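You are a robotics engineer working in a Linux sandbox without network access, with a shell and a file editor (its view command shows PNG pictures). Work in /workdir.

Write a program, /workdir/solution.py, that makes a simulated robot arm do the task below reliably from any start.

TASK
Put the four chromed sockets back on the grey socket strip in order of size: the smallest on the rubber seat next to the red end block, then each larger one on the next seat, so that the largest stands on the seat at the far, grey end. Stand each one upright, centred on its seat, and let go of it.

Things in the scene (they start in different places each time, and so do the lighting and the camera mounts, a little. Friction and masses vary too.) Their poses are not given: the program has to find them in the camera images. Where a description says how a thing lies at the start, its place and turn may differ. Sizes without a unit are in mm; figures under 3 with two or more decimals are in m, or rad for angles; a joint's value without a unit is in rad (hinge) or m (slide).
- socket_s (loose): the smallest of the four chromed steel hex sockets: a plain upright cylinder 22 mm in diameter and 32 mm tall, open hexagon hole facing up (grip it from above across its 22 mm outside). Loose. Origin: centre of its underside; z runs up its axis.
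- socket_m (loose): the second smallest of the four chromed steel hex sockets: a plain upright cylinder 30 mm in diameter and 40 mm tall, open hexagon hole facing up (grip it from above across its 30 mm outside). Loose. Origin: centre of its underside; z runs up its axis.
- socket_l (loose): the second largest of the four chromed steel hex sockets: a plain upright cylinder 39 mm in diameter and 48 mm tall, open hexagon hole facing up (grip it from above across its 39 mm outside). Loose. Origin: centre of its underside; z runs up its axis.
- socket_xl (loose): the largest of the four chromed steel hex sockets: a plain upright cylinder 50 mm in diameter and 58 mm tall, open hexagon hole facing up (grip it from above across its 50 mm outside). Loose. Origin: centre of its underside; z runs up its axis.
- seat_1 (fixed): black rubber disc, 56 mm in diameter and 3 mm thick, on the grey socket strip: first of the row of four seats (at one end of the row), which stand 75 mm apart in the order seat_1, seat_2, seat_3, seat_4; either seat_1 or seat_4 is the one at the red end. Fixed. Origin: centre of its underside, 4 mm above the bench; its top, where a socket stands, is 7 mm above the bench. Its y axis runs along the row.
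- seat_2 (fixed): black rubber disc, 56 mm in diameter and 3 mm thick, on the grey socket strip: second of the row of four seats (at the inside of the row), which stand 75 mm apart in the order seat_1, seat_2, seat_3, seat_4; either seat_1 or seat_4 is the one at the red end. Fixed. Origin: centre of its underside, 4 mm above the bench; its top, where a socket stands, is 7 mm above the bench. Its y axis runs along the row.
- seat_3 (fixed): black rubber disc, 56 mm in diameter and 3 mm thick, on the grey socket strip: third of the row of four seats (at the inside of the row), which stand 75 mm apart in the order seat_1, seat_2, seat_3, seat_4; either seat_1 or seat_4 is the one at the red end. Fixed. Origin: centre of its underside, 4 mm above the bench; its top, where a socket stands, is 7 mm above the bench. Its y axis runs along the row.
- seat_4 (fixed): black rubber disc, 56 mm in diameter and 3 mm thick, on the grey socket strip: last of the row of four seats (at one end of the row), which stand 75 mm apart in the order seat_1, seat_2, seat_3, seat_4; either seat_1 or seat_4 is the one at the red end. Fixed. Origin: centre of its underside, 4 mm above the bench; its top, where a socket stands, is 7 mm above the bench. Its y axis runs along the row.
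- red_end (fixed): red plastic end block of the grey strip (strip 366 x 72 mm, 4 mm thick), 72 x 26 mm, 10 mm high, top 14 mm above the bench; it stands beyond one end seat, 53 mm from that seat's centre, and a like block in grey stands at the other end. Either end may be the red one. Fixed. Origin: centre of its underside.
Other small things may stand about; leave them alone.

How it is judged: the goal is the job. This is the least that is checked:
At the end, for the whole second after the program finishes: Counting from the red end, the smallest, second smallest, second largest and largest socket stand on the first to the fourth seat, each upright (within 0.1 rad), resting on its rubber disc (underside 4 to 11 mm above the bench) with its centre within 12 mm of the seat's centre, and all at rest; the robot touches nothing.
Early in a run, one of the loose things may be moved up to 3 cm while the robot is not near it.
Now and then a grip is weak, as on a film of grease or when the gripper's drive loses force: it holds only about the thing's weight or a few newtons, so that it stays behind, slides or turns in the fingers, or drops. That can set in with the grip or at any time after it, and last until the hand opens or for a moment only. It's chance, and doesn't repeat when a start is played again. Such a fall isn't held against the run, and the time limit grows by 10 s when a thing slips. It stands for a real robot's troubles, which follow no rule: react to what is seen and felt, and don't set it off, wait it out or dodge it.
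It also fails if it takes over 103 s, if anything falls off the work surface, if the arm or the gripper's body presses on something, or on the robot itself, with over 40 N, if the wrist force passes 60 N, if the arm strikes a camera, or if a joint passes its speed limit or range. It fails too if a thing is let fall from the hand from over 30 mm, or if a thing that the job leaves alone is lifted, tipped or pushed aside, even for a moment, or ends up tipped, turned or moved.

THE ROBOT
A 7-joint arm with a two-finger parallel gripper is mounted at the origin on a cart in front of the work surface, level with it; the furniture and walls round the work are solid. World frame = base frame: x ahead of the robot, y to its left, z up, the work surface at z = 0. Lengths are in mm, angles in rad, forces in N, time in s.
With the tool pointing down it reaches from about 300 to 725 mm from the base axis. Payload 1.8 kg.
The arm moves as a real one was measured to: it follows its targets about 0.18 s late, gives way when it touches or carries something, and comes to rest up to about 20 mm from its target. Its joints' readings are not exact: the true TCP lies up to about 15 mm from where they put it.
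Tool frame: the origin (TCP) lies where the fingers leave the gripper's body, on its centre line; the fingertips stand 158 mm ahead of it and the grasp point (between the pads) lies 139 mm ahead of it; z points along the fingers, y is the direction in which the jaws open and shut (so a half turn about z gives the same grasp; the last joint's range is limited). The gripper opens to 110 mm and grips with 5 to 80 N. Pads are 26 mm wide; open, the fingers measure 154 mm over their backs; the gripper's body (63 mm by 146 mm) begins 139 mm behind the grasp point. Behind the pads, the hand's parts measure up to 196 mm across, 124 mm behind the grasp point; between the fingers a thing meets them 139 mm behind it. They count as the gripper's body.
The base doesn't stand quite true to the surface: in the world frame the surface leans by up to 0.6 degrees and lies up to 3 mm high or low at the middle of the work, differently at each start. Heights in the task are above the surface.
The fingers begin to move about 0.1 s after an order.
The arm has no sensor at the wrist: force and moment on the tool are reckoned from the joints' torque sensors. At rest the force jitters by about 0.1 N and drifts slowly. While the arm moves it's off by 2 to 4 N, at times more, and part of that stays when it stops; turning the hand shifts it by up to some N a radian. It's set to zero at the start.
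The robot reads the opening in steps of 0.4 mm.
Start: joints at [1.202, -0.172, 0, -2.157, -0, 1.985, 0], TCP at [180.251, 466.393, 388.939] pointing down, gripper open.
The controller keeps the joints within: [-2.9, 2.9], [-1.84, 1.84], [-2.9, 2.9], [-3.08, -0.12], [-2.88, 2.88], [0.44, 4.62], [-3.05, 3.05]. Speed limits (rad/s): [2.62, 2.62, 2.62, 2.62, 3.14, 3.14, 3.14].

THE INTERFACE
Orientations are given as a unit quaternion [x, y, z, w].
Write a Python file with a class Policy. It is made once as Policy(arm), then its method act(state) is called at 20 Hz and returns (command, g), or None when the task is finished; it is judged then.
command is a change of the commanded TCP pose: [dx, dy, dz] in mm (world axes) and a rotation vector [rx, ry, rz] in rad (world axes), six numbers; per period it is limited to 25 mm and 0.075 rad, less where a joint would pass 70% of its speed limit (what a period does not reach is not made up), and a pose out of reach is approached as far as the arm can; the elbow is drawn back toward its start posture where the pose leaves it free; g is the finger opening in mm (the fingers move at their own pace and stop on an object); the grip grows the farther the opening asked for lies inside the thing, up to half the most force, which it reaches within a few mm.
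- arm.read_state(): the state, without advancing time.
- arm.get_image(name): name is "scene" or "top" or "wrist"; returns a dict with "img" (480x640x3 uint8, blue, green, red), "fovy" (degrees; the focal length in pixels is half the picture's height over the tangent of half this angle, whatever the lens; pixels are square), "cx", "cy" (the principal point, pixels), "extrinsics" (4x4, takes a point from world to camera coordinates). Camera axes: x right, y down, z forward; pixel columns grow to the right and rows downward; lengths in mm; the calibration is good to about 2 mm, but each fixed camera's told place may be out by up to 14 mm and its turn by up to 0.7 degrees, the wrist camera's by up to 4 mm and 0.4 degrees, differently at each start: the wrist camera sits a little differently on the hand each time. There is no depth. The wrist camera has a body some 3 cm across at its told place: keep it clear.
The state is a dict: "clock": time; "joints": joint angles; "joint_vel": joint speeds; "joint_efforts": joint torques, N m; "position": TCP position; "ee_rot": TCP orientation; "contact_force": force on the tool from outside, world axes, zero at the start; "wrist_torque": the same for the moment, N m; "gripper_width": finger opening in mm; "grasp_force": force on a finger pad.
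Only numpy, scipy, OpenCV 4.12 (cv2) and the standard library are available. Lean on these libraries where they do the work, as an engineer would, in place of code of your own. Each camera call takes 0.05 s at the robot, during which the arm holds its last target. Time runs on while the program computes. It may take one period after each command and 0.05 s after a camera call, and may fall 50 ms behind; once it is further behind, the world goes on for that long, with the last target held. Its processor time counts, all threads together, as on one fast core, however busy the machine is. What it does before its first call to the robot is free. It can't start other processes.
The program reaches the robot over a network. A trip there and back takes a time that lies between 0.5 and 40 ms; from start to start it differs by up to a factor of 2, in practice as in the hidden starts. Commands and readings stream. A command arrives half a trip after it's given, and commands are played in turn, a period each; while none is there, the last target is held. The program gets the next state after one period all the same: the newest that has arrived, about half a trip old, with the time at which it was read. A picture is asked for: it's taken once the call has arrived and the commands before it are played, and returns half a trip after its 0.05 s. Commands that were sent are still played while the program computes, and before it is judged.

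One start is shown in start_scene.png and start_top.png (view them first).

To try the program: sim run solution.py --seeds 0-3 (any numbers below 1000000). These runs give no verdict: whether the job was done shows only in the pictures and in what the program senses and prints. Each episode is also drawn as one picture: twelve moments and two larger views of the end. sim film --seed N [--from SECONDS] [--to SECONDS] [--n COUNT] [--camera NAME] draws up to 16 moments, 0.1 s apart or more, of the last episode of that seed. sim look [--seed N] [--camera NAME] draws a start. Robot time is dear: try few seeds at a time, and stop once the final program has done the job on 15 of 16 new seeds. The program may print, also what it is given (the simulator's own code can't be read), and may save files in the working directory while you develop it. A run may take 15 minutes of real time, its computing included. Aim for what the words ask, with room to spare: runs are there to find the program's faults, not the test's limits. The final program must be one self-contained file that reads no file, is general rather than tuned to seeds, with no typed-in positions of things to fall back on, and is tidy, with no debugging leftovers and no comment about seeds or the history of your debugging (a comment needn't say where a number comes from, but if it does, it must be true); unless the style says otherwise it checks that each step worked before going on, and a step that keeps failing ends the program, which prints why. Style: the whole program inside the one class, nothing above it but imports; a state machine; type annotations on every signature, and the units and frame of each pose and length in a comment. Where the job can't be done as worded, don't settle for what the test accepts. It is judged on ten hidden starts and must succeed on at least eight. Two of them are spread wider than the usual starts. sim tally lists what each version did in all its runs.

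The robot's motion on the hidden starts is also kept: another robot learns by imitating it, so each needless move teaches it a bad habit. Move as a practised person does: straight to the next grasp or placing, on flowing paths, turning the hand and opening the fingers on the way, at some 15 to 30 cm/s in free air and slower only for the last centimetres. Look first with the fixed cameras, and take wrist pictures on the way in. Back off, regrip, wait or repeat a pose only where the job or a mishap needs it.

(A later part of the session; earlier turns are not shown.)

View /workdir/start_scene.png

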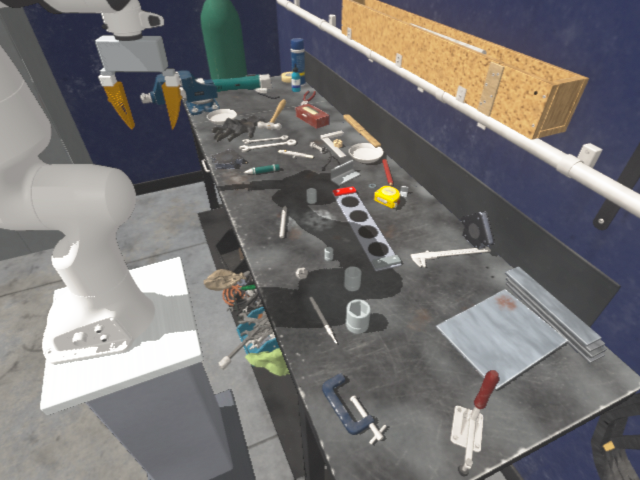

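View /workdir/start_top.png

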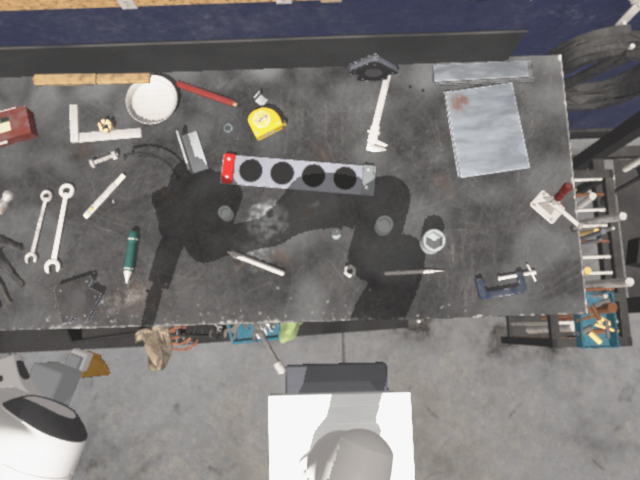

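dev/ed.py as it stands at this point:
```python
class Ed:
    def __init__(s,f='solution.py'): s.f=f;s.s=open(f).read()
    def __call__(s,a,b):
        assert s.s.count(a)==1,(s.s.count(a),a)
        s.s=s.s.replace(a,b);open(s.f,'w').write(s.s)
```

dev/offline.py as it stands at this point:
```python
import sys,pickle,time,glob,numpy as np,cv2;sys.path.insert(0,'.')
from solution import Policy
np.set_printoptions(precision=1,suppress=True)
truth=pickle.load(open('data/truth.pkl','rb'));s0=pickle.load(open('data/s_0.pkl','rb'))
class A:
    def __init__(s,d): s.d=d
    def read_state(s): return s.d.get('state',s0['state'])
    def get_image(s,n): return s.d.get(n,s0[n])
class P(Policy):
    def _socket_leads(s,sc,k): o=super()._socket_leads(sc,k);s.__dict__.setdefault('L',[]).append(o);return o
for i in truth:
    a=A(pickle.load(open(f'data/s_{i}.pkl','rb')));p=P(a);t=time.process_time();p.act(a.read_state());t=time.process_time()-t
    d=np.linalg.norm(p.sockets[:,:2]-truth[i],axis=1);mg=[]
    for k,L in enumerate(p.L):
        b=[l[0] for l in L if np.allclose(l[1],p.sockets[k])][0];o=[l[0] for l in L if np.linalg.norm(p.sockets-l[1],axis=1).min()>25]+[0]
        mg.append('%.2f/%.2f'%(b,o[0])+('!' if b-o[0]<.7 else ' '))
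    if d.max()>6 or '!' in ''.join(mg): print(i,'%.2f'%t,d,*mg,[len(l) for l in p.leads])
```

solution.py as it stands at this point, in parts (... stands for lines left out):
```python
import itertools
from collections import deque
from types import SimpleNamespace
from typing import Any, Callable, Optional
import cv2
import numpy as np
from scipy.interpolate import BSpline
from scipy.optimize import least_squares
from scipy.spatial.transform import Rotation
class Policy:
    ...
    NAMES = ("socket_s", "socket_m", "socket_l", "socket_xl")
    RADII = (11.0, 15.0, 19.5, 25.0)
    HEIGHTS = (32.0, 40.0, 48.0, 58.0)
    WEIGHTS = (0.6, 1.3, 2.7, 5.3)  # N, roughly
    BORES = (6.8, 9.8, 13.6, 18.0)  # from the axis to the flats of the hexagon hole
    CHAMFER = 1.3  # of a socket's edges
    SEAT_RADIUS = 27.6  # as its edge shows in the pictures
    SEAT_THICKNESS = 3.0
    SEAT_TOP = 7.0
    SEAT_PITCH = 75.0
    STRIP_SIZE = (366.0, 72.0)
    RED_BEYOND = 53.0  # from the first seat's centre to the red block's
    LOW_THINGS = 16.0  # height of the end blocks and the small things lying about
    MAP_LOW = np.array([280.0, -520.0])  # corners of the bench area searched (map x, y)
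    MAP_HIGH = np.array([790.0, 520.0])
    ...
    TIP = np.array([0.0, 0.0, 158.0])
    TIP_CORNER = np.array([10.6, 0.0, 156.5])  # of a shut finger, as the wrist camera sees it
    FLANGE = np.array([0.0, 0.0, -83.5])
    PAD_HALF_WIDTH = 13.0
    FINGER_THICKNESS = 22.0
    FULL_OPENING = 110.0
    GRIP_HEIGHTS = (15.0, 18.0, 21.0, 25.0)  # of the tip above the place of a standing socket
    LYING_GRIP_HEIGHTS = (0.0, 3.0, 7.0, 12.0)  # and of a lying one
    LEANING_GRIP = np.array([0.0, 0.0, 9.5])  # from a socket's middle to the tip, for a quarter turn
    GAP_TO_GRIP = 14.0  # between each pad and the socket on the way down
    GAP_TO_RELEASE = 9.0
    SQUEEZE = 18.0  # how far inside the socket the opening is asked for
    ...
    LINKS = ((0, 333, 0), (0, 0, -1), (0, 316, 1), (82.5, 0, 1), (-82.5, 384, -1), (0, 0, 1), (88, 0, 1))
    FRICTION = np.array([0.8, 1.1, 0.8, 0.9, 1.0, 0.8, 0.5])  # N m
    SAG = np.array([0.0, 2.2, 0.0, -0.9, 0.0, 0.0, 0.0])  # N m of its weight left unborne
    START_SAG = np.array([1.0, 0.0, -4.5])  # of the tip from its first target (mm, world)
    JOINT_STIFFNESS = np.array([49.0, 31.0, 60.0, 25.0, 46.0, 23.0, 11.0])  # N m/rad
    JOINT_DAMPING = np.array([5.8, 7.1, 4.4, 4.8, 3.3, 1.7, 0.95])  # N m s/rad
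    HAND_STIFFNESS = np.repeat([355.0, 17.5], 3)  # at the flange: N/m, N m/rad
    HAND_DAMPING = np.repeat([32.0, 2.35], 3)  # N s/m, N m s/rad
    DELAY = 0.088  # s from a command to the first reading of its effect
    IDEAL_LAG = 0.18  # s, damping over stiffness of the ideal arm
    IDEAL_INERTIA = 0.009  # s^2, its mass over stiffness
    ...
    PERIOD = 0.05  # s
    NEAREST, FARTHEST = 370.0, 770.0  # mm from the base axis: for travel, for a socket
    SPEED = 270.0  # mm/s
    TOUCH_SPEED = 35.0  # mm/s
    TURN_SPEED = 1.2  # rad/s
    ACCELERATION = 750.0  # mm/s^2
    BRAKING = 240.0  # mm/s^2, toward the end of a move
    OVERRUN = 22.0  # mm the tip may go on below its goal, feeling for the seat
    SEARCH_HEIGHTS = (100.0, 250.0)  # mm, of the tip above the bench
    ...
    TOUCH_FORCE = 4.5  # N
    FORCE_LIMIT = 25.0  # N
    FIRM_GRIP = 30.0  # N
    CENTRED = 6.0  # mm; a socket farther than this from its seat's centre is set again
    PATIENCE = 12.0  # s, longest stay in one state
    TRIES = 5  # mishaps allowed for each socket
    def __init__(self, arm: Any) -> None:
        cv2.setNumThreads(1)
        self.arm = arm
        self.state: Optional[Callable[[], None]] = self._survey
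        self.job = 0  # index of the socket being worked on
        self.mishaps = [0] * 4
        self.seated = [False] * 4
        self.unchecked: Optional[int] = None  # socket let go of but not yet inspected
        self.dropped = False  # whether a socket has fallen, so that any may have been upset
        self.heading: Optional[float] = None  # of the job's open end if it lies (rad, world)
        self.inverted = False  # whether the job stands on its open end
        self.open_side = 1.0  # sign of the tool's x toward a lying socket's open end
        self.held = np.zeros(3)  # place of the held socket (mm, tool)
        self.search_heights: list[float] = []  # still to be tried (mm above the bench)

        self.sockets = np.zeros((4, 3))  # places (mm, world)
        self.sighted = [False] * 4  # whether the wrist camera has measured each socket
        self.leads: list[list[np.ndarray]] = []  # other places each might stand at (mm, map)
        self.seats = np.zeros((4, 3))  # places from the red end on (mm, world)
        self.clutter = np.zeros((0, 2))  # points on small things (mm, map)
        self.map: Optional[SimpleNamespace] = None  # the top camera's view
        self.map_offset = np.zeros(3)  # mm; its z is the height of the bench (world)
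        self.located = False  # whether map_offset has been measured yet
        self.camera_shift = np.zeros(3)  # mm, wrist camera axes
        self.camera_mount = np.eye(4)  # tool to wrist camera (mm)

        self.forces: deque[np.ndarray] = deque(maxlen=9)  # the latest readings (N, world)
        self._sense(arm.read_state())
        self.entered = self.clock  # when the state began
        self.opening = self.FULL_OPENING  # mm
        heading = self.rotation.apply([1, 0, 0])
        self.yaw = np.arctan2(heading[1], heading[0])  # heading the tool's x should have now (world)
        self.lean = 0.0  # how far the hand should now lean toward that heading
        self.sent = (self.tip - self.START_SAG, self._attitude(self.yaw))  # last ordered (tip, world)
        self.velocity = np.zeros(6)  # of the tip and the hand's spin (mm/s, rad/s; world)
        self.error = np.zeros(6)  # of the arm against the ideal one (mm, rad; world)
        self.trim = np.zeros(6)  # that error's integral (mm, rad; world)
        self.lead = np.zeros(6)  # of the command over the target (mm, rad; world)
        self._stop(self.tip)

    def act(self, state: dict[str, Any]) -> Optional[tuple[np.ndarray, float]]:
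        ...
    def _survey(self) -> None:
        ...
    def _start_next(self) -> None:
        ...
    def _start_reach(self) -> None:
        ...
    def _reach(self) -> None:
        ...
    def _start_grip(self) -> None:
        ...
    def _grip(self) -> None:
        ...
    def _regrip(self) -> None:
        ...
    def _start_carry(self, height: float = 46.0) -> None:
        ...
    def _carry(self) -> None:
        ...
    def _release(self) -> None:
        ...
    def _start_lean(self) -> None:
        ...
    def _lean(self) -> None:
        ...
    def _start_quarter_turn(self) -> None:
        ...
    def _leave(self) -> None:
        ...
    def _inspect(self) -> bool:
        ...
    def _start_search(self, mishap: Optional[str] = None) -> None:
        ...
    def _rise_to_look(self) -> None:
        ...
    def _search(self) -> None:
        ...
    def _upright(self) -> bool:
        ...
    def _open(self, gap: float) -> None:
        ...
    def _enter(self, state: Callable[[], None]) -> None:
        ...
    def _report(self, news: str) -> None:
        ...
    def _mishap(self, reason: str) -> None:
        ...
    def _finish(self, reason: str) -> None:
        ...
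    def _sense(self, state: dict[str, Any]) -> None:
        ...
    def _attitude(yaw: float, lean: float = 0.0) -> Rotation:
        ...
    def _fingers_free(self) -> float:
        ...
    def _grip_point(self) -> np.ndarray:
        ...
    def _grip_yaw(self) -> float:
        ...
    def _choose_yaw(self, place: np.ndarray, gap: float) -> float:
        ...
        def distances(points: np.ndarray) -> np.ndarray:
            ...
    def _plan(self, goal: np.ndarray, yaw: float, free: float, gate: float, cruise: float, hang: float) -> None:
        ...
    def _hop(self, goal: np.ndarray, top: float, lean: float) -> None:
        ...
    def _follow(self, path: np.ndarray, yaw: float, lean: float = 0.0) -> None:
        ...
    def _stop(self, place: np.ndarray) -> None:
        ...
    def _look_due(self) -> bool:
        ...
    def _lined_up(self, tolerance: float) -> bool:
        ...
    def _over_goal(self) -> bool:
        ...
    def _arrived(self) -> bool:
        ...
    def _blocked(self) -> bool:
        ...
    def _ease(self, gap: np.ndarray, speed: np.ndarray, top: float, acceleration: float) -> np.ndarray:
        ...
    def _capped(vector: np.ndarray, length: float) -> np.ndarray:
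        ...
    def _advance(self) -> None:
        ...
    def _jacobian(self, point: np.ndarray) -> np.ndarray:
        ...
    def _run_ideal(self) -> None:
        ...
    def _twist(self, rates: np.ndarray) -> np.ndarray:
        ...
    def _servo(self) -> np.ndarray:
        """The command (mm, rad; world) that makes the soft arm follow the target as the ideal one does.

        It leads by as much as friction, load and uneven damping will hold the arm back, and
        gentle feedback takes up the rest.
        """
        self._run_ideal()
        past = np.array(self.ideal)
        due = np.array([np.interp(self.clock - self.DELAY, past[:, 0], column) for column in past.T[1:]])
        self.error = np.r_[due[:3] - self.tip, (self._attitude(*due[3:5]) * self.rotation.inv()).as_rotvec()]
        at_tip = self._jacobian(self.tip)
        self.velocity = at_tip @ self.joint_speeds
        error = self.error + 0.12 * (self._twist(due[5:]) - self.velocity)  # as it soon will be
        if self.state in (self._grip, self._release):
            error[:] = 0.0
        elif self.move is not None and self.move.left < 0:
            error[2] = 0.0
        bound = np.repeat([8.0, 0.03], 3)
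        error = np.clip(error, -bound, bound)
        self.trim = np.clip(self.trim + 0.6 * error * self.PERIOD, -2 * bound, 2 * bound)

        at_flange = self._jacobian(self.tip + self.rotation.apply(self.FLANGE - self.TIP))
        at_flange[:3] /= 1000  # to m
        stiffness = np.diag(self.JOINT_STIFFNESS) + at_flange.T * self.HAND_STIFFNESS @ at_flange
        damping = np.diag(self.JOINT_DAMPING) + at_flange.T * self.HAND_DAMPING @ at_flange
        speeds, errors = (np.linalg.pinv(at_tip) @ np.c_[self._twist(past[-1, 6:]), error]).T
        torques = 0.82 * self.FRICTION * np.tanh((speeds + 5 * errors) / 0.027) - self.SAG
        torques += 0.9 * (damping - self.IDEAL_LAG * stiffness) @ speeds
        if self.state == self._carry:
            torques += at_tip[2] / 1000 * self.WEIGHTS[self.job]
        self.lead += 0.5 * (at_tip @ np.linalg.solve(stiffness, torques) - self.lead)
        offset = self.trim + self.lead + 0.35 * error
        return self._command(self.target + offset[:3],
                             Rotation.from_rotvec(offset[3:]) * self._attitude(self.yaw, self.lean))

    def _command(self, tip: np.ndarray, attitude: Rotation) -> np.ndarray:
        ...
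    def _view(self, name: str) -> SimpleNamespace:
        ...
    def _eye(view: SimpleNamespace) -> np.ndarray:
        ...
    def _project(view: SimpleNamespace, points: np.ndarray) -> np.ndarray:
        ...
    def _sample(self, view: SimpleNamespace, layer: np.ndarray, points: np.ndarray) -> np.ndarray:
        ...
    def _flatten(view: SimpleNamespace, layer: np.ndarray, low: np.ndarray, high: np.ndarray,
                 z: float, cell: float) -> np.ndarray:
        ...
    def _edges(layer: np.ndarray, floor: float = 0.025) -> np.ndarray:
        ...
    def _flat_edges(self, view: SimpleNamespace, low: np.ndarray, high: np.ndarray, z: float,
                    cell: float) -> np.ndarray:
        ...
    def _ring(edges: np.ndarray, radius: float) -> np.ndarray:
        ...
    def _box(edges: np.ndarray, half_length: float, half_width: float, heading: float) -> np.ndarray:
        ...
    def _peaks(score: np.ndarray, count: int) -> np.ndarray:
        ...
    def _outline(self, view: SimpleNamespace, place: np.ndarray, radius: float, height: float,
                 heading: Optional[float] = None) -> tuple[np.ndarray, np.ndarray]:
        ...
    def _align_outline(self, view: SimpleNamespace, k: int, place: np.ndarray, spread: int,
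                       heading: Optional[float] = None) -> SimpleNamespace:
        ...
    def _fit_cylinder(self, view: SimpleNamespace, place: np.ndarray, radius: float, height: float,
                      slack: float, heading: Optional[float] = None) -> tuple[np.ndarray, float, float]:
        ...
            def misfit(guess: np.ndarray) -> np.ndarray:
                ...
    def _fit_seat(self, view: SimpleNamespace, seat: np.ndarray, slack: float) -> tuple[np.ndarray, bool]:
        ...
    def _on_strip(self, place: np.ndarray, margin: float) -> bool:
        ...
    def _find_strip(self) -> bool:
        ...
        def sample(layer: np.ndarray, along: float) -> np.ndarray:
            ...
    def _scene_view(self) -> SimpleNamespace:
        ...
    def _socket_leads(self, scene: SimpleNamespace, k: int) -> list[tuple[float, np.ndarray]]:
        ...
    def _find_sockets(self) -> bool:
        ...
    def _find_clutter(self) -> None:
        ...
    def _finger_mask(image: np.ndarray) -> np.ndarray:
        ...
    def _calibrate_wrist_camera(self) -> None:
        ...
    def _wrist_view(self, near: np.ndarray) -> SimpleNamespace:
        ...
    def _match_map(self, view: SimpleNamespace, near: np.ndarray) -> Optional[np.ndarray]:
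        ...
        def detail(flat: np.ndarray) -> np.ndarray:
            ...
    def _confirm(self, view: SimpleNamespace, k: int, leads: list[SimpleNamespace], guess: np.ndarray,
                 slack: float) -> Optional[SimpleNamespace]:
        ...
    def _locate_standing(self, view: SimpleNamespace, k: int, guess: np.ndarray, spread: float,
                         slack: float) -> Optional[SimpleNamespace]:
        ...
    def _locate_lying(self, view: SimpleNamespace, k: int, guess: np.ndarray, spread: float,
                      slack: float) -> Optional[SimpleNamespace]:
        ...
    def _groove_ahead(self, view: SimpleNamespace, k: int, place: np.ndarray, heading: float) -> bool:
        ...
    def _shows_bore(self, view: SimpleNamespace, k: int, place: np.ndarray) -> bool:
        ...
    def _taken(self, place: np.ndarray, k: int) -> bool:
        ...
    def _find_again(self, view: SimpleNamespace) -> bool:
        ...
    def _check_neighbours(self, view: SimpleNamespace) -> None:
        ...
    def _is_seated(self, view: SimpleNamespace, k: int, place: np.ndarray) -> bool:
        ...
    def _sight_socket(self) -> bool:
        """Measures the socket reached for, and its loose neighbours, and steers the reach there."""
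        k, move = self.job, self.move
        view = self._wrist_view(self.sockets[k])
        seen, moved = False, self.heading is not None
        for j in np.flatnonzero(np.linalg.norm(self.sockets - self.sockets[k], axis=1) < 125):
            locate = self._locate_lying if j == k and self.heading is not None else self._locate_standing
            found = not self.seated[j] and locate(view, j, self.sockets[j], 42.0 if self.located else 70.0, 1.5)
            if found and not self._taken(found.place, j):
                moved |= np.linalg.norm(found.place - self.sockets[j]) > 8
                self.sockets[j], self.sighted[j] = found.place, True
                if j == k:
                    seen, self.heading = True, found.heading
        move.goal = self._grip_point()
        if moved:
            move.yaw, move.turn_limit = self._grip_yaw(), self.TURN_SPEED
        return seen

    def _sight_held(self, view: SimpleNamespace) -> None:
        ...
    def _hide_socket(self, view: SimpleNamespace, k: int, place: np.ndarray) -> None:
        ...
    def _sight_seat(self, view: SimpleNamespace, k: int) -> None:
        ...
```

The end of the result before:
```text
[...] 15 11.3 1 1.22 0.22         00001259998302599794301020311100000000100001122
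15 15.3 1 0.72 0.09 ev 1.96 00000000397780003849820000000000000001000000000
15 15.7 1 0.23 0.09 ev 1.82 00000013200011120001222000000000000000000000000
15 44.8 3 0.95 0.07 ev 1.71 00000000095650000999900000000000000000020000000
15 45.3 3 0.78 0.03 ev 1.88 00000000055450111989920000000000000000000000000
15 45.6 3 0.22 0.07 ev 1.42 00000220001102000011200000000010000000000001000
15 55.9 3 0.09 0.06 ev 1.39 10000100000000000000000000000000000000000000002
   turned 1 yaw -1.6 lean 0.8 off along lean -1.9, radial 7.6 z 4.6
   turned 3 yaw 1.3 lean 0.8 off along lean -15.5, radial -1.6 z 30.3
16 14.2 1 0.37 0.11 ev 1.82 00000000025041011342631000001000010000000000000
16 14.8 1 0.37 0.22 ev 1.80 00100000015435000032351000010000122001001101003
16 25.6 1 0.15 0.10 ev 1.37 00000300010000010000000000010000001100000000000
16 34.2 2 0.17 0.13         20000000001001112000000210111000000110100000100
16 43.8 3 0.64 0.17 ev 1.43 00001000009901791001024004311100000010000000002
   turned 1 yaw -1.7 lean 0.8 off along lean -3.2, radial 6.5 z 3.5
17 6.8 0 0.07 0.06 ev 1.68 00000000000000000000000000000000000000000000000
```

```bash
cd /workdir && export OMP_NUM_THREADS=1; python - <<'E'
import sys;sys.path.insert(0,'dev')
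from ed import Ed
r=Ed()
a=r.s.index("        found = self._confirm(view, k, leads, guess, slack)");b=r.s.index("        along, turn = np.meshgrid")
r(r.s[a:b],'''        found = self._confirm(view, k, leads, guess, slack)
        if found is None:
            return None
        behind, ahead = self._grooves(view, k, found.place, found.heading)
        found.heading += np.pi * (ahead > behind)
        return found if max(behind, ahead) > 0.15 else None

    def _grooves(self, view: SimpleNamespace, k: int, place: np.ndarray, heading: float) -> tuple[float, float]:
        """How clearly a groove shows behind and ahead of the middle of socket k, lying at place (mm, world).

        A socket has one groove, on the side of its closed end.
        """
''')
r("np.linspace(-0.36, 0.36, 49)","np.linspace(-0.27, 0.27, 37)")
r("        return steps[-21:].sum() > steps[:21].sum()\n","        return steps[:16].sum(), steps[-16:].sum()\n")
r('''            if lead.support - max(before.support, 0) > 0.19:  # what the map shows too has not just fallen there
                leads.append(lead)
''','''            is_new = lead.support - max(before.support, 0) > 0.19  # the map does not show it too
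            if is_new and not self._on_end_block(lead.place):
                leads.append(lead)
''')
r('''    # ------------------------------------------------------------------ fixed cameras
''','''    def _on_end_block(self, place: np.ndarray) -> bool:
        """Whether place (mm, world) lies on one of the strip's end blocks."""
        beyond = np.linalg.norm((self.seats - place)[:, :2], axis=1).min() > self.RED_BEYOND - 5
        return beyond and self._on_strip(place, 0.0) and np.linalg.norm(place - self.seats.mean(axis=0)) > 150

    # ------------------------------------------------------------------ fixed cameras
''')
a=r.s.index("    def _on_strip(");b=r.s.index("    # ------------------------------------------------------------------ fixed cameras")
r(r.s[a:b],'''    def _strip_offsets(self, place: np.ndarray) -> np.ndarray:
        """How far place (mm, world) is from the strip's centre, along and across it (mm)."""
        (x, y), row = (place - self.seats.mean(axis=0))[:2], self.seats[3, :2] - self.seats[0, :2]
        cos, sin = row / np.linalg.norm(row)
        return np.abs([x * cos + y * sin, y * cos - x * sin])

    def _on_strip(self, place: np.ndarray, margin: float = 0.0) -> bool:
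        """Whether place (mm, world) lies on the strip or within margin (mm) of it."""
        return bool(np.all(self._strip_offsets(place) < np.array(self.STRIP_SIZE) / 2 + margin))

    def _on_end_block(self, place: np.ndarray) -> bool:
        """Whether place (mm, world) lies on one of the blocks beyond the end seats."""
        return self._on_strip(place) and self._strip_offsets(place)[0] > 1.5 * self.SEAT_PITCH + self.RED_BEYOND - 13

''')
r("self._on_strip(found.place, 0.0)","self._on_strip(found.place)")
r("    SEARCH_HEIGHTS = (100.0, 250.0)  # mm, of the tip above the bench\n","    LOOKOUTS = ((30.0, 100.0), (50.0, 250.0))  # of the tip in a search: mm behind the socket, above the bench\n")
r("        self.search_heights: list[float] = []  # still to be tried (mm above the bench)\n","        self.lookouts: list[tuple[float, float]] = []  # those this search has still to try\n")
r("self.search_heights = list(self.SEARCH_HEIGHTS)","self.lookouts = list(self.LOOKOUTS)")
r("elif self.search_heights:","elif self.lookouts:")
r('''        """Starts up to the next search height, over where the socket should be."""
        above = np.r_[self.sockets[self.job, :2], self.map_offset[2] + self.search_heights.pop(0)]  # mm, world
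        above[:2] -= self._attitude(self.yaw).apply([15, 0, 0])[:2]  # the fingers hide what lies behind them
''','''        """Starts up to the next lookout. It is set back, for the fingers hide what lies behind them."""
        back, height = self.lookouts.pop(0)
        above = self.sockets[self.job] - self._attitude(self.yaw).apply([back, 0, 0])  # mm, world
        above[2] = self.map_offset[2] + height
''')
r('''        if self.tip[2] > move.goal[2] + 12 and (move.cleared or not self._blocked()):
            move.force += 0.3 * (self.force - move.force)  # the force reading drifts under way
        borne = move.cleared and self.force[2] - move.force[2] > self.TOUCH_FORCE
''','''        if self.tip[2] > move.goal[2] + 12:
            move.unborne += 0.3 * (self.force[2] - move.unborne)
        borne = move.cleared and self.force[2] - move.unborne > self.TOUCH_FORCE
''')
r('''        elif self._blocked() and not move.lean:
''','''        elif self._blocked() and (move.lean or np.linalg.norm(self.tip - move.path[0]) < 10):
            self._start_search(f"{self.NAMES[k]} does not lift")
        elif self._blocked():
''')
r('''            force=np.median(self.forces, axis=0),  # as read with nothing touched (N, world)
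''','''            force=force,  # as read at the start (N, world)
            unborne=force[2],  # its z as last read in the air, for it drifts under way
''')
r('''        turn_limit = abs(yaw''','''        force = np.median(self.forces, axis=0)
        turn_limit = abs(yaw''')
r('''        return np.linalg.norm(self.force - self.move.force) > self.FORCE_LIMIT
''','''        """Whether the hand presses or pulls on something, once the last step's forces have died away."""
        return self.clock > self.entered + 0.3 and np.linalg.norm(self.force - self.move.force) > self.FORCE_LIMIT
''')
r("FORCE_LIMIT = 25.0","FORCE_LIMIT = 20.0")
E
python dev/again.py 11flip 12 14 15 16 17 | grep -v "^  "; python - <<'E'
import pickle,numpy as np
for s in (3,5,6,7,8,9,10,'11flip',12,14,15,16,4):
    L=pickle.load(open(f'/workdir/data/r_{s}.pkl','rb'))['log'];F=np.array([l['st']['contact_force'] for l in L]);m=[];t0=0
    for i,l in enumerate(L):
        if i and l['state']!=L[i-1]['state']: f0=np.median(F[max(i-8,0):i+1],0);t0=l['st']['clock']
        if i>1 and l['state'] in('_carry','_reach','_lean') and l['st']['clock']>t0+.3 and t0: m.append((round(np.linalg.norm(F[i]-f0),1),l['state'],round(l['st']['clock'],1)))
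    print(s,max(m))
E
```

```text
11flip 5.7 0 True 102 ms [488.7  75.7  -0.4] 4.834562028024292 ['up 0.49/1.00', 'up 0.42/1.00', 'ly 0.90/1.00']
11flip 17.2 0 True 105 ms [593.7 -92.5   6.6] None ['up 0.75/1.00', 'ly 0.55/1.00']
11flip 25.2 1 True 92 ms [529.  -22.3  -0.7] 1.8675022996339325 ['up 0.33/1.00', 'up 0.45/1.00', 'ly 0.76/1.00']
11flip 36.9 1 True 85 ms [618.9  -6.6   6.8] None ['up 0.91/1.00']
11flip 51.1 3 False 82 ms [545.4 -71.7   0. ] None ['ly 0.48/1.00']
11flip 52.2 3 True 111 ms [590.9 103.7  -0.7] 2.7401669256310974 ['up 0.39/1.00', 'up 0.44/1.00', 'ly 0.72/1.00']
11flip 64.0 3 True 88 ms [671.3 132.1   5.9] None ['up 0.77/1.00', 'ly 0.60/0.94']
12 7.4 0 True 100 ms [ 481.3 -190.3   -1. ] 2.5656340004316647 ['up 0.48/1.00', 'up 0.49/1.00', 'ly 0.92/1.00']
12 18.1 0 True 99 ms [588.5 -96.1   5.7] None ['up 0.89/1.00']
12 28.2 0 True 105 ms [590.6 -95.1   6.2] 4.537856055185257 ['up 0.61/1.00', 'ly 0.89/1.00']
12 37.5 0 True 102 ms [591.6 -93.8   5.8] None ['up 0.85/1.00']
12 56.5 3 True 84 ms [512.  116.3  -0.5] None ['up 0.69/1.00']
14 8.5 0 True 104 ms [543.4  19.2  -0.8] 1.5707963267948966 ['up 0.56/1.00', 'up 0.51/1.00', 'ly 0.86/1.00']
14 20.5 0 True 97 ms [673.6  37.2   6. ] None ['up 0.91/1.00']
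14 28.7 1 True 102 ms [500.1 195.6  -0.2] 2.3736477827122884 ['up 0.51/1.00', 'up 0.48/1.00', 'ly 0.84/1.00']
14 41.1 1 True 90 ms [646.4 -30.3   5.6] None ['up 0.72/1.00', 'ly 0.60/1.00']
14 53.5 3 True 101 ms [531.  -93.7  -1.3] None ['up 0.81/1.00', 'ly 0.47/0.90', 'ly 0.47/1.00']
15 11.3 1 True 92 ms [ 472.7 -287.7   -0.9] None ['up 0.72/1.00', 'ly 0.58/1.00', 'ly 0.53/1.00']
15 15.3 1 True 92 ms [ 549.9 -102.1   -1.3] 1.9198621771937625 ['up 0.57/1.00', 'up 0.41/1.00', 'ly 0.79/1.00']
15 26.6 1 True 87 ms [651.2   2.9   5.2] None ['up 0.73/1.00']
15 34.6 2 True 82 ms [537.2 -86.6  -0.5] None ['up 0.75/1.00']
15 44.8 3 True 92 ms [548.8 -93.8  -0.7] 4.014257279586958 ['up 0.29/1.00', 'up 0.46/1.00', 'ly 0.71/1.00']
15 55.9 3 True 84 ms [ 628.4 -168.7    5.4] None ['up 0.73/1.00', 'ly 0.60/1.00']
16 14.2 1 True 94 ms [575.9 -64.8  -1.1] 1.7976891295541595 ['up 0.46/1.00', 'up 0.34/1.00', 'ly 0.72/0.85']
16 25.6 1 True 86 ms [656.8 -91.3   5.5] None ['up 0.70/1.00', 'ly 0.44/0.74']
16 34.2 2 True 83 ms [479.6 165.9  -0.4] None ['up 0.78/1.00', 'ly 0.59/1.00']
16 43.8 3 True 88 ms [ 520.3 -116.8   -1. ] None ['up 0.41/0.65', 'ly 0.42/0.70']
17 6.8 0 True 106 ms [558.8   7.5  -2. ] 2.199114857512855 ['up 0.39/1.00', 'up 0.49/1.00', 'ly 0.63/1.00']
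3 (np.float64(8.4), '_carry', 23.1)
5 (np.float64(5.4), '_carry', 23.8)
6 (np.float64(8.9), '_carry', 22.7)
7 (np.float64(7.6), '_carry', 21.1)
8 (np.float64(6.6), '_carry', 23.3)
9 (np.float64(6.8), '_carry', 21.0)
10 (np.float64(7.9), '_carry', 20.9)
11flip (np.float64(12.5), '_reach', 7.6)
12 (np.float64(7.7), '_carry', 58.0)
14 (np.float64(10.9), '_carry', 16.4)
15 (np.float64(8.8), '_carry', 42.0)
16 (np.float64(8.0), '_carry', 46.3)
4 (np.float64(7.3), '_carry', 24.0)
```

```bash
cd /workdir && export OMP_NUM_THREADS=1; python - <<'E'
import sys;sys.path.insert(0,'dev')
from ed import Ed
r=Ed()
r("self.lead = np.zeros(6)  # of the command over the target (mm, rad; world)","self.feedforward = np.zeros(6)  # the command's lead over the target (mm, rad; world)")
r("self.lead += 0.5 * (at_tip @ np.linalg.solve(stiffness, torques) - self.lead)","self.feedforward += 0.5 * (at_tip @ np.linalg.solve(stiffness, torques) - self.feedforward)")
r("self.trim + self.lead +","self.trim + self.feedforward +")
r('''                    seen, self.heading = True, found.heading
''','''                    seen, self.heading = True, found.heading
                    self.inverted = self.inverted and not self._shows_bore(view, k, found.place)
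''')
import re,ast
s=r.s
print([ (i+1,len(l)) for i,l in enumerate(s.split('\n')) if len(l)>120])
for n in set(re.findall(r'^    ([A-Z_]+)\b',s,re.M))|set(re.findall(r'def (_\w+)',s))|set(re.findall(r'self\.(\w+)',s)):
    if len(re.findall(r'\b'+n+r'\b',s))<2: print('unused',n)
for f in ast.walk(ast.parse(s)):
    if isinstance(f,ast.FunctionDef) and (f.returns is None or any(a.annotation is None for a in f.args.args if a.arg!='self')): print('unannotated',f.name)
import pickle,numpy as np
T=np.vstack(list(pickle.load(open('data/truth.pkl','rb')).values()));print(T.min(0),T.max(0),np.hypot(*T.T).min(),np.hypot(*T.T).max())
E
sed -n 86,400p solution.py
```

```text
[]
unused __init__
[ 329. -407.] [657.5 412. ] 406.6306678055653 701.1520876386235
    FORCE_LIMIT = 20.0  # N
    FIRM_GRIP = 30.0  # N
    CENTRED = 6.0  # mm; a socket farther than this from its seat's centre is set again
    PATIENCE = 12.0  # s, longest stay in one state
    TRIES = 5  # mishaps allowed for each socket

    def __init__(self, arm: Any) -> None:
        cv2.setNumThreads(1)
        self.arm = arm
        self.state: Optional[Callable[[], None]] = self._survey
        self.job = 0  # index of the socket being worked on
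        self.mishaps = [0] * 4
        self.seated = [False] * 4
        self.unchecked: Optional[int] = None  # socket let go of but not yet inspected
        self.dropped = False  # whether a socket has fallen, so that any may have been upset
        self.heading: Optional[float] = None  # of the job's open end if it lies (rad, world)
        self.inverted = False  # whether the job stands on its open end
        self.open_side = 1.0  # sign of the tool's x toward a lying socket's open end
        self.held = np.zeros(3)  # place of the held socket (mm, tool)
        self.lookouts: list[tuple[float, float]] = []  # those this search has still to try

        self.sockets = np.zeros((4, 3))  # places (mm, world)
        self.sighted = [False] * 4  # whether the wrist camera has measured each socket
        self.leads: list[list[np.ndarray]] = []  # other places each might stand at (mm, map)
        self.seats = np.zeros((4, 3))  # places from the red end on (mm, world)
        self.clutter = np.zeros((0, 2))  # points on small things (mm, map)
        self.map: Optional[SimpleNamespace] = None  # the top camera's view
        self.map_offset = np.zeros(3)  # mm; its z is the height of the bench (world)
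        self.located = False  # whether map_offset has been measured yet
        self.camera_shift = np.zeros(3)  # mm, wrist camera axes
        self.camera_mount = np.eye(4)  # tool to wrist camera (mm)

        self.forces: deque[np.ndarray] = deque(maxlen=9)  # the latest readings (N, world)
        self._sense(arm.read_state())
        self.entered = self.clock  # when the state began
        self.opening = self.FULL_OPENING  # mm
        heading = self.rotation.apply([1, 0, 0])
        self.yaw = np.arctan2(heading[1], heading[0])  # heading the tool's x should have now (world)
        self.lean = 0.0  # how far the hand should now lean toward that heading
        self.sent = (self.tip - self.START_SAG, self._attitude(self.yaw))  # last ordered (tip, world)
        self.velocity = np.zeros(6)  # of the tip and the hand's spin (mm/s, rad/s; world)
        self.error = np.zeros(6)  # of the arm against the ideal one (mm, rad; world)
        self.trim = np.zeros(6)  # that error's integral (mm, rad; world)
        self.feedforward = np.zeros(6)  # the command's lead over the target (mm, rad; world)
        self._stop(self.tip)

    def act(self, state: dict[str, Any]) -> Optional[tuple[np.ndarray, float]]:
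        self._sense(state)
        if self.clock > self.entered + self.PATIENCE:
            self._finish(f"giving up: {self.state.__name__.strip('_')} does not come to an end")
        else:
            self.state()
        if self.state is None:
            return None
        self._advance()
        return self._servo(), self.opening

    # ------------------------------------------------------------------ states

    def _survey(self) -> None:
        """Finds the strip and the sockets with the fixed cameras."""
        self.map = self._view("top")
        if self._find_strip() and self._find_sockets():
            self._find_clutter()
            self._calibrate_wrist_camera()
            self._start_reach()
        else:
            self._mishap("the fixed cameras do not show the strip and the four sockets")

    def _start_next(self) -> None:
        """Goes for the first socket not yet seated, or leaves if there is none."""
        if all(self.seated):
            clear = np.r_[self.target[:2], max(self._fingers_free() + 45, self.target[2])]  # mm, world
            self._follow(np.array([self.target, clear]), self.yaw)
            self._enter(self._leave)
        else:
            self.job = self.seated.index(False)
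            self._start_reach()

    def _start_reach(self) -> None:
        rim = self.sockets[self.job, 2] + self.HEIGHTS[self.job]  # mm, world
        self._plan(self._grip_point(), self._grip_yaw(),
                   free=self._fingers_free(), gate=rim + 8, cruise=rim + 66, hang=0.0)
        self.move.looks = [150.0] if self.move.left > 170 else []
        self._enter(self._reach)

    def _reach(self) -> None:
        """Leaves the last socket and comes down round the next, measuring it on the way."""
        name, move = self.NAMES[self.job], self.move
        if self.unchecked is not None:
            if self.tip[2] > move.path[0, 2] + 3 and not self._inspect():
                return
        elif self._look_due():
            self._sight_socket()
        elif not move.seen and self._over_goal():
            move.seen = self._sight_socket()
            move.misses += not move.seen
        if self.tip[2] > move.free or move.left < move.gate_left + 20:
            self._open(self.GAP_TO_GRIP if self.heading is None else self.GAP_TO_RELEASE)
        move.cleared = move.cleared or (move.seen and self._lined_up(5.0))
        if move.misses > 2:
            self._start_search(f"{name} is not where it was expected")
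        elif self._blocked():
            self._start_search(f"the hand met something on the way to {name}")
        elif self._arrived():
            self._start_grip()

    def _start_grip(self) -> None:
        self.opening = 2 * self.RADII[self.job] - self.SQUEEZE
        self._enter(self._grip)

    def _grip(self) -> None:
        """Closes the fingers and checks the width and the force."""
        name, bend = self.NAMES[self.job], 2 * self.RADII[self.job] - self.width  # mm the fingers give way
        on_socket = -2 < bend < (7 if self._upright() else 10)  # they give more near their tips and edges
        if on_socket and self.grip_force > self.FIRM_GRIP:
            if self.move.lean:
                self._start_quarter_turn()
            else:
                self.held = self.TIP + [0, 0, self.tip[2] - self.sockets[self.job, 2]]
                self._start_carry()
        elif self.clock > self.entered + 0.7:
            if on_socket:
                self._open(self.GAP_TO_RELEASE)
                self._enter(self._regrip)
                self._mishap(f"the grip on {name} is weak")
            else:
                self._start_search(f"the fingers did not close on {name}")

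    def _regrip(self) -> None:
        """Opens the fingers, to close them afresh."""
        if self.width > self.opening - 2:
            self._start_grip()

    def _start_carry(self, height: float = 46.0) -> None:
        """Plans the way to the seat, the socket travelling height (mm) above it."""
        seat, hang = self.seats[self.job], self.held[2] - self.TIP[2]  # mm, world; mm below the tip
        if self._upright():
            yaw = self._choose_yaw(seat, self.GAP_TO_RELEASE)
        else:  # at the strip, the arm can lean the hand both ways only across its own plane
            bearing = np.arctan2(seat[1], seat[0])
            yaw = bearing + np.copysign(np.pi / 2, self.yaw - bearing)
        self._plan(seat + [0, 0, hang], yaw, free=self.tip[2] + self.LOW_THINGS,
                   gate=seat[2] + 10 + hang, cruise=seat[2] + height + hang, hang=hang)
        self.move.looks = [self.move.left - 55, 60.0] if self.move.left > 160 else [60.0]
        self.move.overrun = self.OVERRUN
        self._enter(self._carry)

    def _carry(self) -> None:
        """Takes the socket to its seat and lowers it until the seat bears it."""
        k, move = self.job, self.move
        if self.width < self.opening + 3:
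            self.sockets[k] = np.r_[self.tip[:2] - 0.1 * self.velocity[:2], self.map_offset[2]]
            self.dropped = True
            self._start_search(f"{self.NAMES[k]} slipped out of the fingers")
            return
        slid = move.width is not None and abs(self.width - move.width) > 1.5 and move.left > 5
        if self._look_due() or slid:
            view = self._wrist_view(self.seats[k])
            if self.heading is None:
                self._sight_held(view)
                self._sight_seat(view, k)
            move.goal = self.seats[k] - self._attitude(move.yaw).apply(self.held - self.TIP)
            move.width = self.width
        move.cleared = move.cleared or (not move.looks and self._lined_up(3.0))
        if self.tip[2] > move.goal[2] + 12:
            move.unborne += 0.3 * (self.force[2] - move.unborne)
        borne = move.cleared and self.force[2] - move.unborne > self.TOUCH_FORCE
        if borne or self.clock > move.arrived + 0.7:  # a weak grip slides down the socket unfelt
            self.sockets[k] = self.seats[k]
            self._open(self.GAP_TO_RELEASE)
            self._stop(np.r_[self.target[:2], self.tip[2]])
            self._enter(self._release)
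        elif self._blocked() and (move.lean or np.linalg.norm(self.tip - move.path[0]) < 10):
            self._start_search(f"{self.NAMES[k]} does not lift")
        elif self._blocked():
            self._stop(self.tip)
            self._start_carry(height=90.0)
            self._mishap(f"{self.NAMES[k]} met something on the way")

    def _release(self) -> None:
        """Waits for the fingers to come off the socket."""
        k = self.job
        if self.width < 2 * self.RADII[k] + 2:
            return
        if abs(self.lean) > 0.1:
            self._start_search()
        elif self._upright():
            self.seated[k], self.unchecked = True, k
            self._start_next()
        else:
            self._start_lean()

    def _start_lean(self) -> None:
        k, lean = self.job, self.open_side * np.pi / 4
        middle = self.seats[k, 2] + (self.HEIGHTS[k] / 2 if self.inverted else self.RADII[k])  # mm, world
        goal = np.r_[self.target[:2], middle] + self._attitude(self.yaw, lean).apply(self.LEANING_GRIP)
        self._hop(goal, middle + 6, lean)
        self._enter(self._lean)

    def _lean(self) -> None:
        """Leans the open hand toward the end of the socket that is to come uppermost."""
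        self.move.cleared = self.move.cleared or self._lined_up(5.0)
        if self._blocked():
            self._start_search(f"the hand met something while leaning over {self.NAMES[self.job]}")
        elif self._arrived():
            self._start_grip()

    def _start_quarter_turn(self) -> None:
        radius, half, seat = self.RADII[self.job], self.HEIGHTS[self.job] / 2, self.seats[self.job]
        middle, lean = seat + [0, 0, radius if self.inverted else half], -self.move.lean  # mm, world
        goal = middle + self._attitude(self.yaw, lean).apply(self.LEANING_GRIP)
        self._hop(goal, seat[2] + np.hypot(radius, half) + 10, lean)
        self.move.overrun = self.OVERRUN
        self._enter(self._carry)

    def _leave(self) -> None:
        """Lifts the hand clear of the last socket."""
        if self.unchecked is not None:
            if self.tip[2] > self.move.path[0, 2] + 3:
                self._inspect()
        elif self.clock > self.move.arrived + 0.2:
            self._finish("all four sockets stand on their seats")

    def _inspect(self) -> bool:
        """Checks that the socket just let go of stands on its seat; if not, goes back for it."""
        k, self.unchecked = self.unchecked, None
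        view = self._wrist_view(self.seats[k])
        found = self._locate_standing(view, k, self.seats[k], 30.0, 2.0)
        if found and self._is_seated(view, k, found.place):
            return True
        self.job, self.seated[k] = k, False
        if found:
            self._stop(self.tip + 0.15 * self.velocity[:3])
            self._start_reach()
            self._mishap(f"{self.NAMES[k]} is not centred on its seat")
        else:
            self.dropped = True
            self._start_search(f"{self.NAMES[k]} is not seen standing on its seat")
        return False

    def _start_search(self, mishap: Optional[str] = None) -> None:
        self._stop(self.tip + 0.15 * self.velocity[:3])
        self._open(self.GAP_TO_GRIP)
        self.lookouts = list(self.LOOKOUTS)
        self._rise_to_look()
        if mishap:
            self._mishap(mishap)

    def _rise_to_look(self) -> None:
        """Starts up to the next lookout. It is set back, for the fingers hide what lies behind them."""
        back, height = self.lookouts.pop(0)
        above = self.sockets[self.job] - self._attitude(self.yaw).apply([back, 0, 0])  # mm, world
        above[2] = self.map_offset[2] + height
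        corner = np.r_[self.target[:2], above[2]]
        spline = BSpline([0, 0, 0, 0, 1, 1, 1, 1], np.array([self.target, corner, corner, above]), 3)
        self._follow(spline(np.linspace(0, 1, 40)), self.yaw)
        self.move.free = self.target[2] + 8
        self._enter(self._search)

    def _search(self) -> None:
        """Looks for the socket from above, to see where and how it has come to rest."""
        k = self.job
        if self.tip[2] > self.map_offset[2] + max(self.HEIGHTS) + 15:
            self.opening = self.FULL_OPENING
        if not self._arrived() or self.clock < self.entered + 0.6:
            return
        view = self._wrist_view(self.sockets[k])
        if self._find_again(view):
            self.seated[k] = self._upright() and self._is_seated(view, k, self.sockets[k])
            self._check_neighbours(view)
            if self.seated[k]:
                self._start_next()
            else:
                self._start_reach()
        elif not self.sighted[k] and self.leads[k]:
            self.sockets[k] = self.leads[k].pop(0) + self.map_offset
            self._start_reach()
        elif self.lookouts:
            self._rise_to_look()
        else:
            self._finish(f"giving up: {self.NAMES[k]} is not in sight")

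    def _upright(self) -> bool:
        return self.heading is None and not self.inverted

    def _open(self, gap: float) -> None:
        """Opens the fingers to gap (mm) on each side of the socket."""
        self.opening = 2 * (self.RADII[self.job] + gap)

    def _enter(self, state: Callable[[], None]) -> None:
        self.state, self.entered = state, self.clock

    def _report(self, news: str) -> None:
        print(f"{self.clock:5.1f} s  {news}")

    def _mishap(self, reason: str) -> None:
        """Reports a step that failed, and ends the program once too many have."""
        self.mishaps[self.job] += 1
        if self.mishaps[self.job] > self.TRIES:
            self._finish(f"giving up: {reason}")
        else:
            self._report(reason)

    def _finish(self, reason: str) -> None:
        self._report(reason)
        self.state = None

    # ------------------------------------------------------------------ planning

    def _sense(self, state: dict[str, Any]) -> None:
        self.clock = state["clock"]
        self.joints, self.joint_speeds = state["joints"], state["joint_vel"]
        self.rotation = Rotation.from_quat(state["ee_rot"])  # tool to world
        self.tip = state["position"] + self.rotation.apply(self.TIP)  # mm, world
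```

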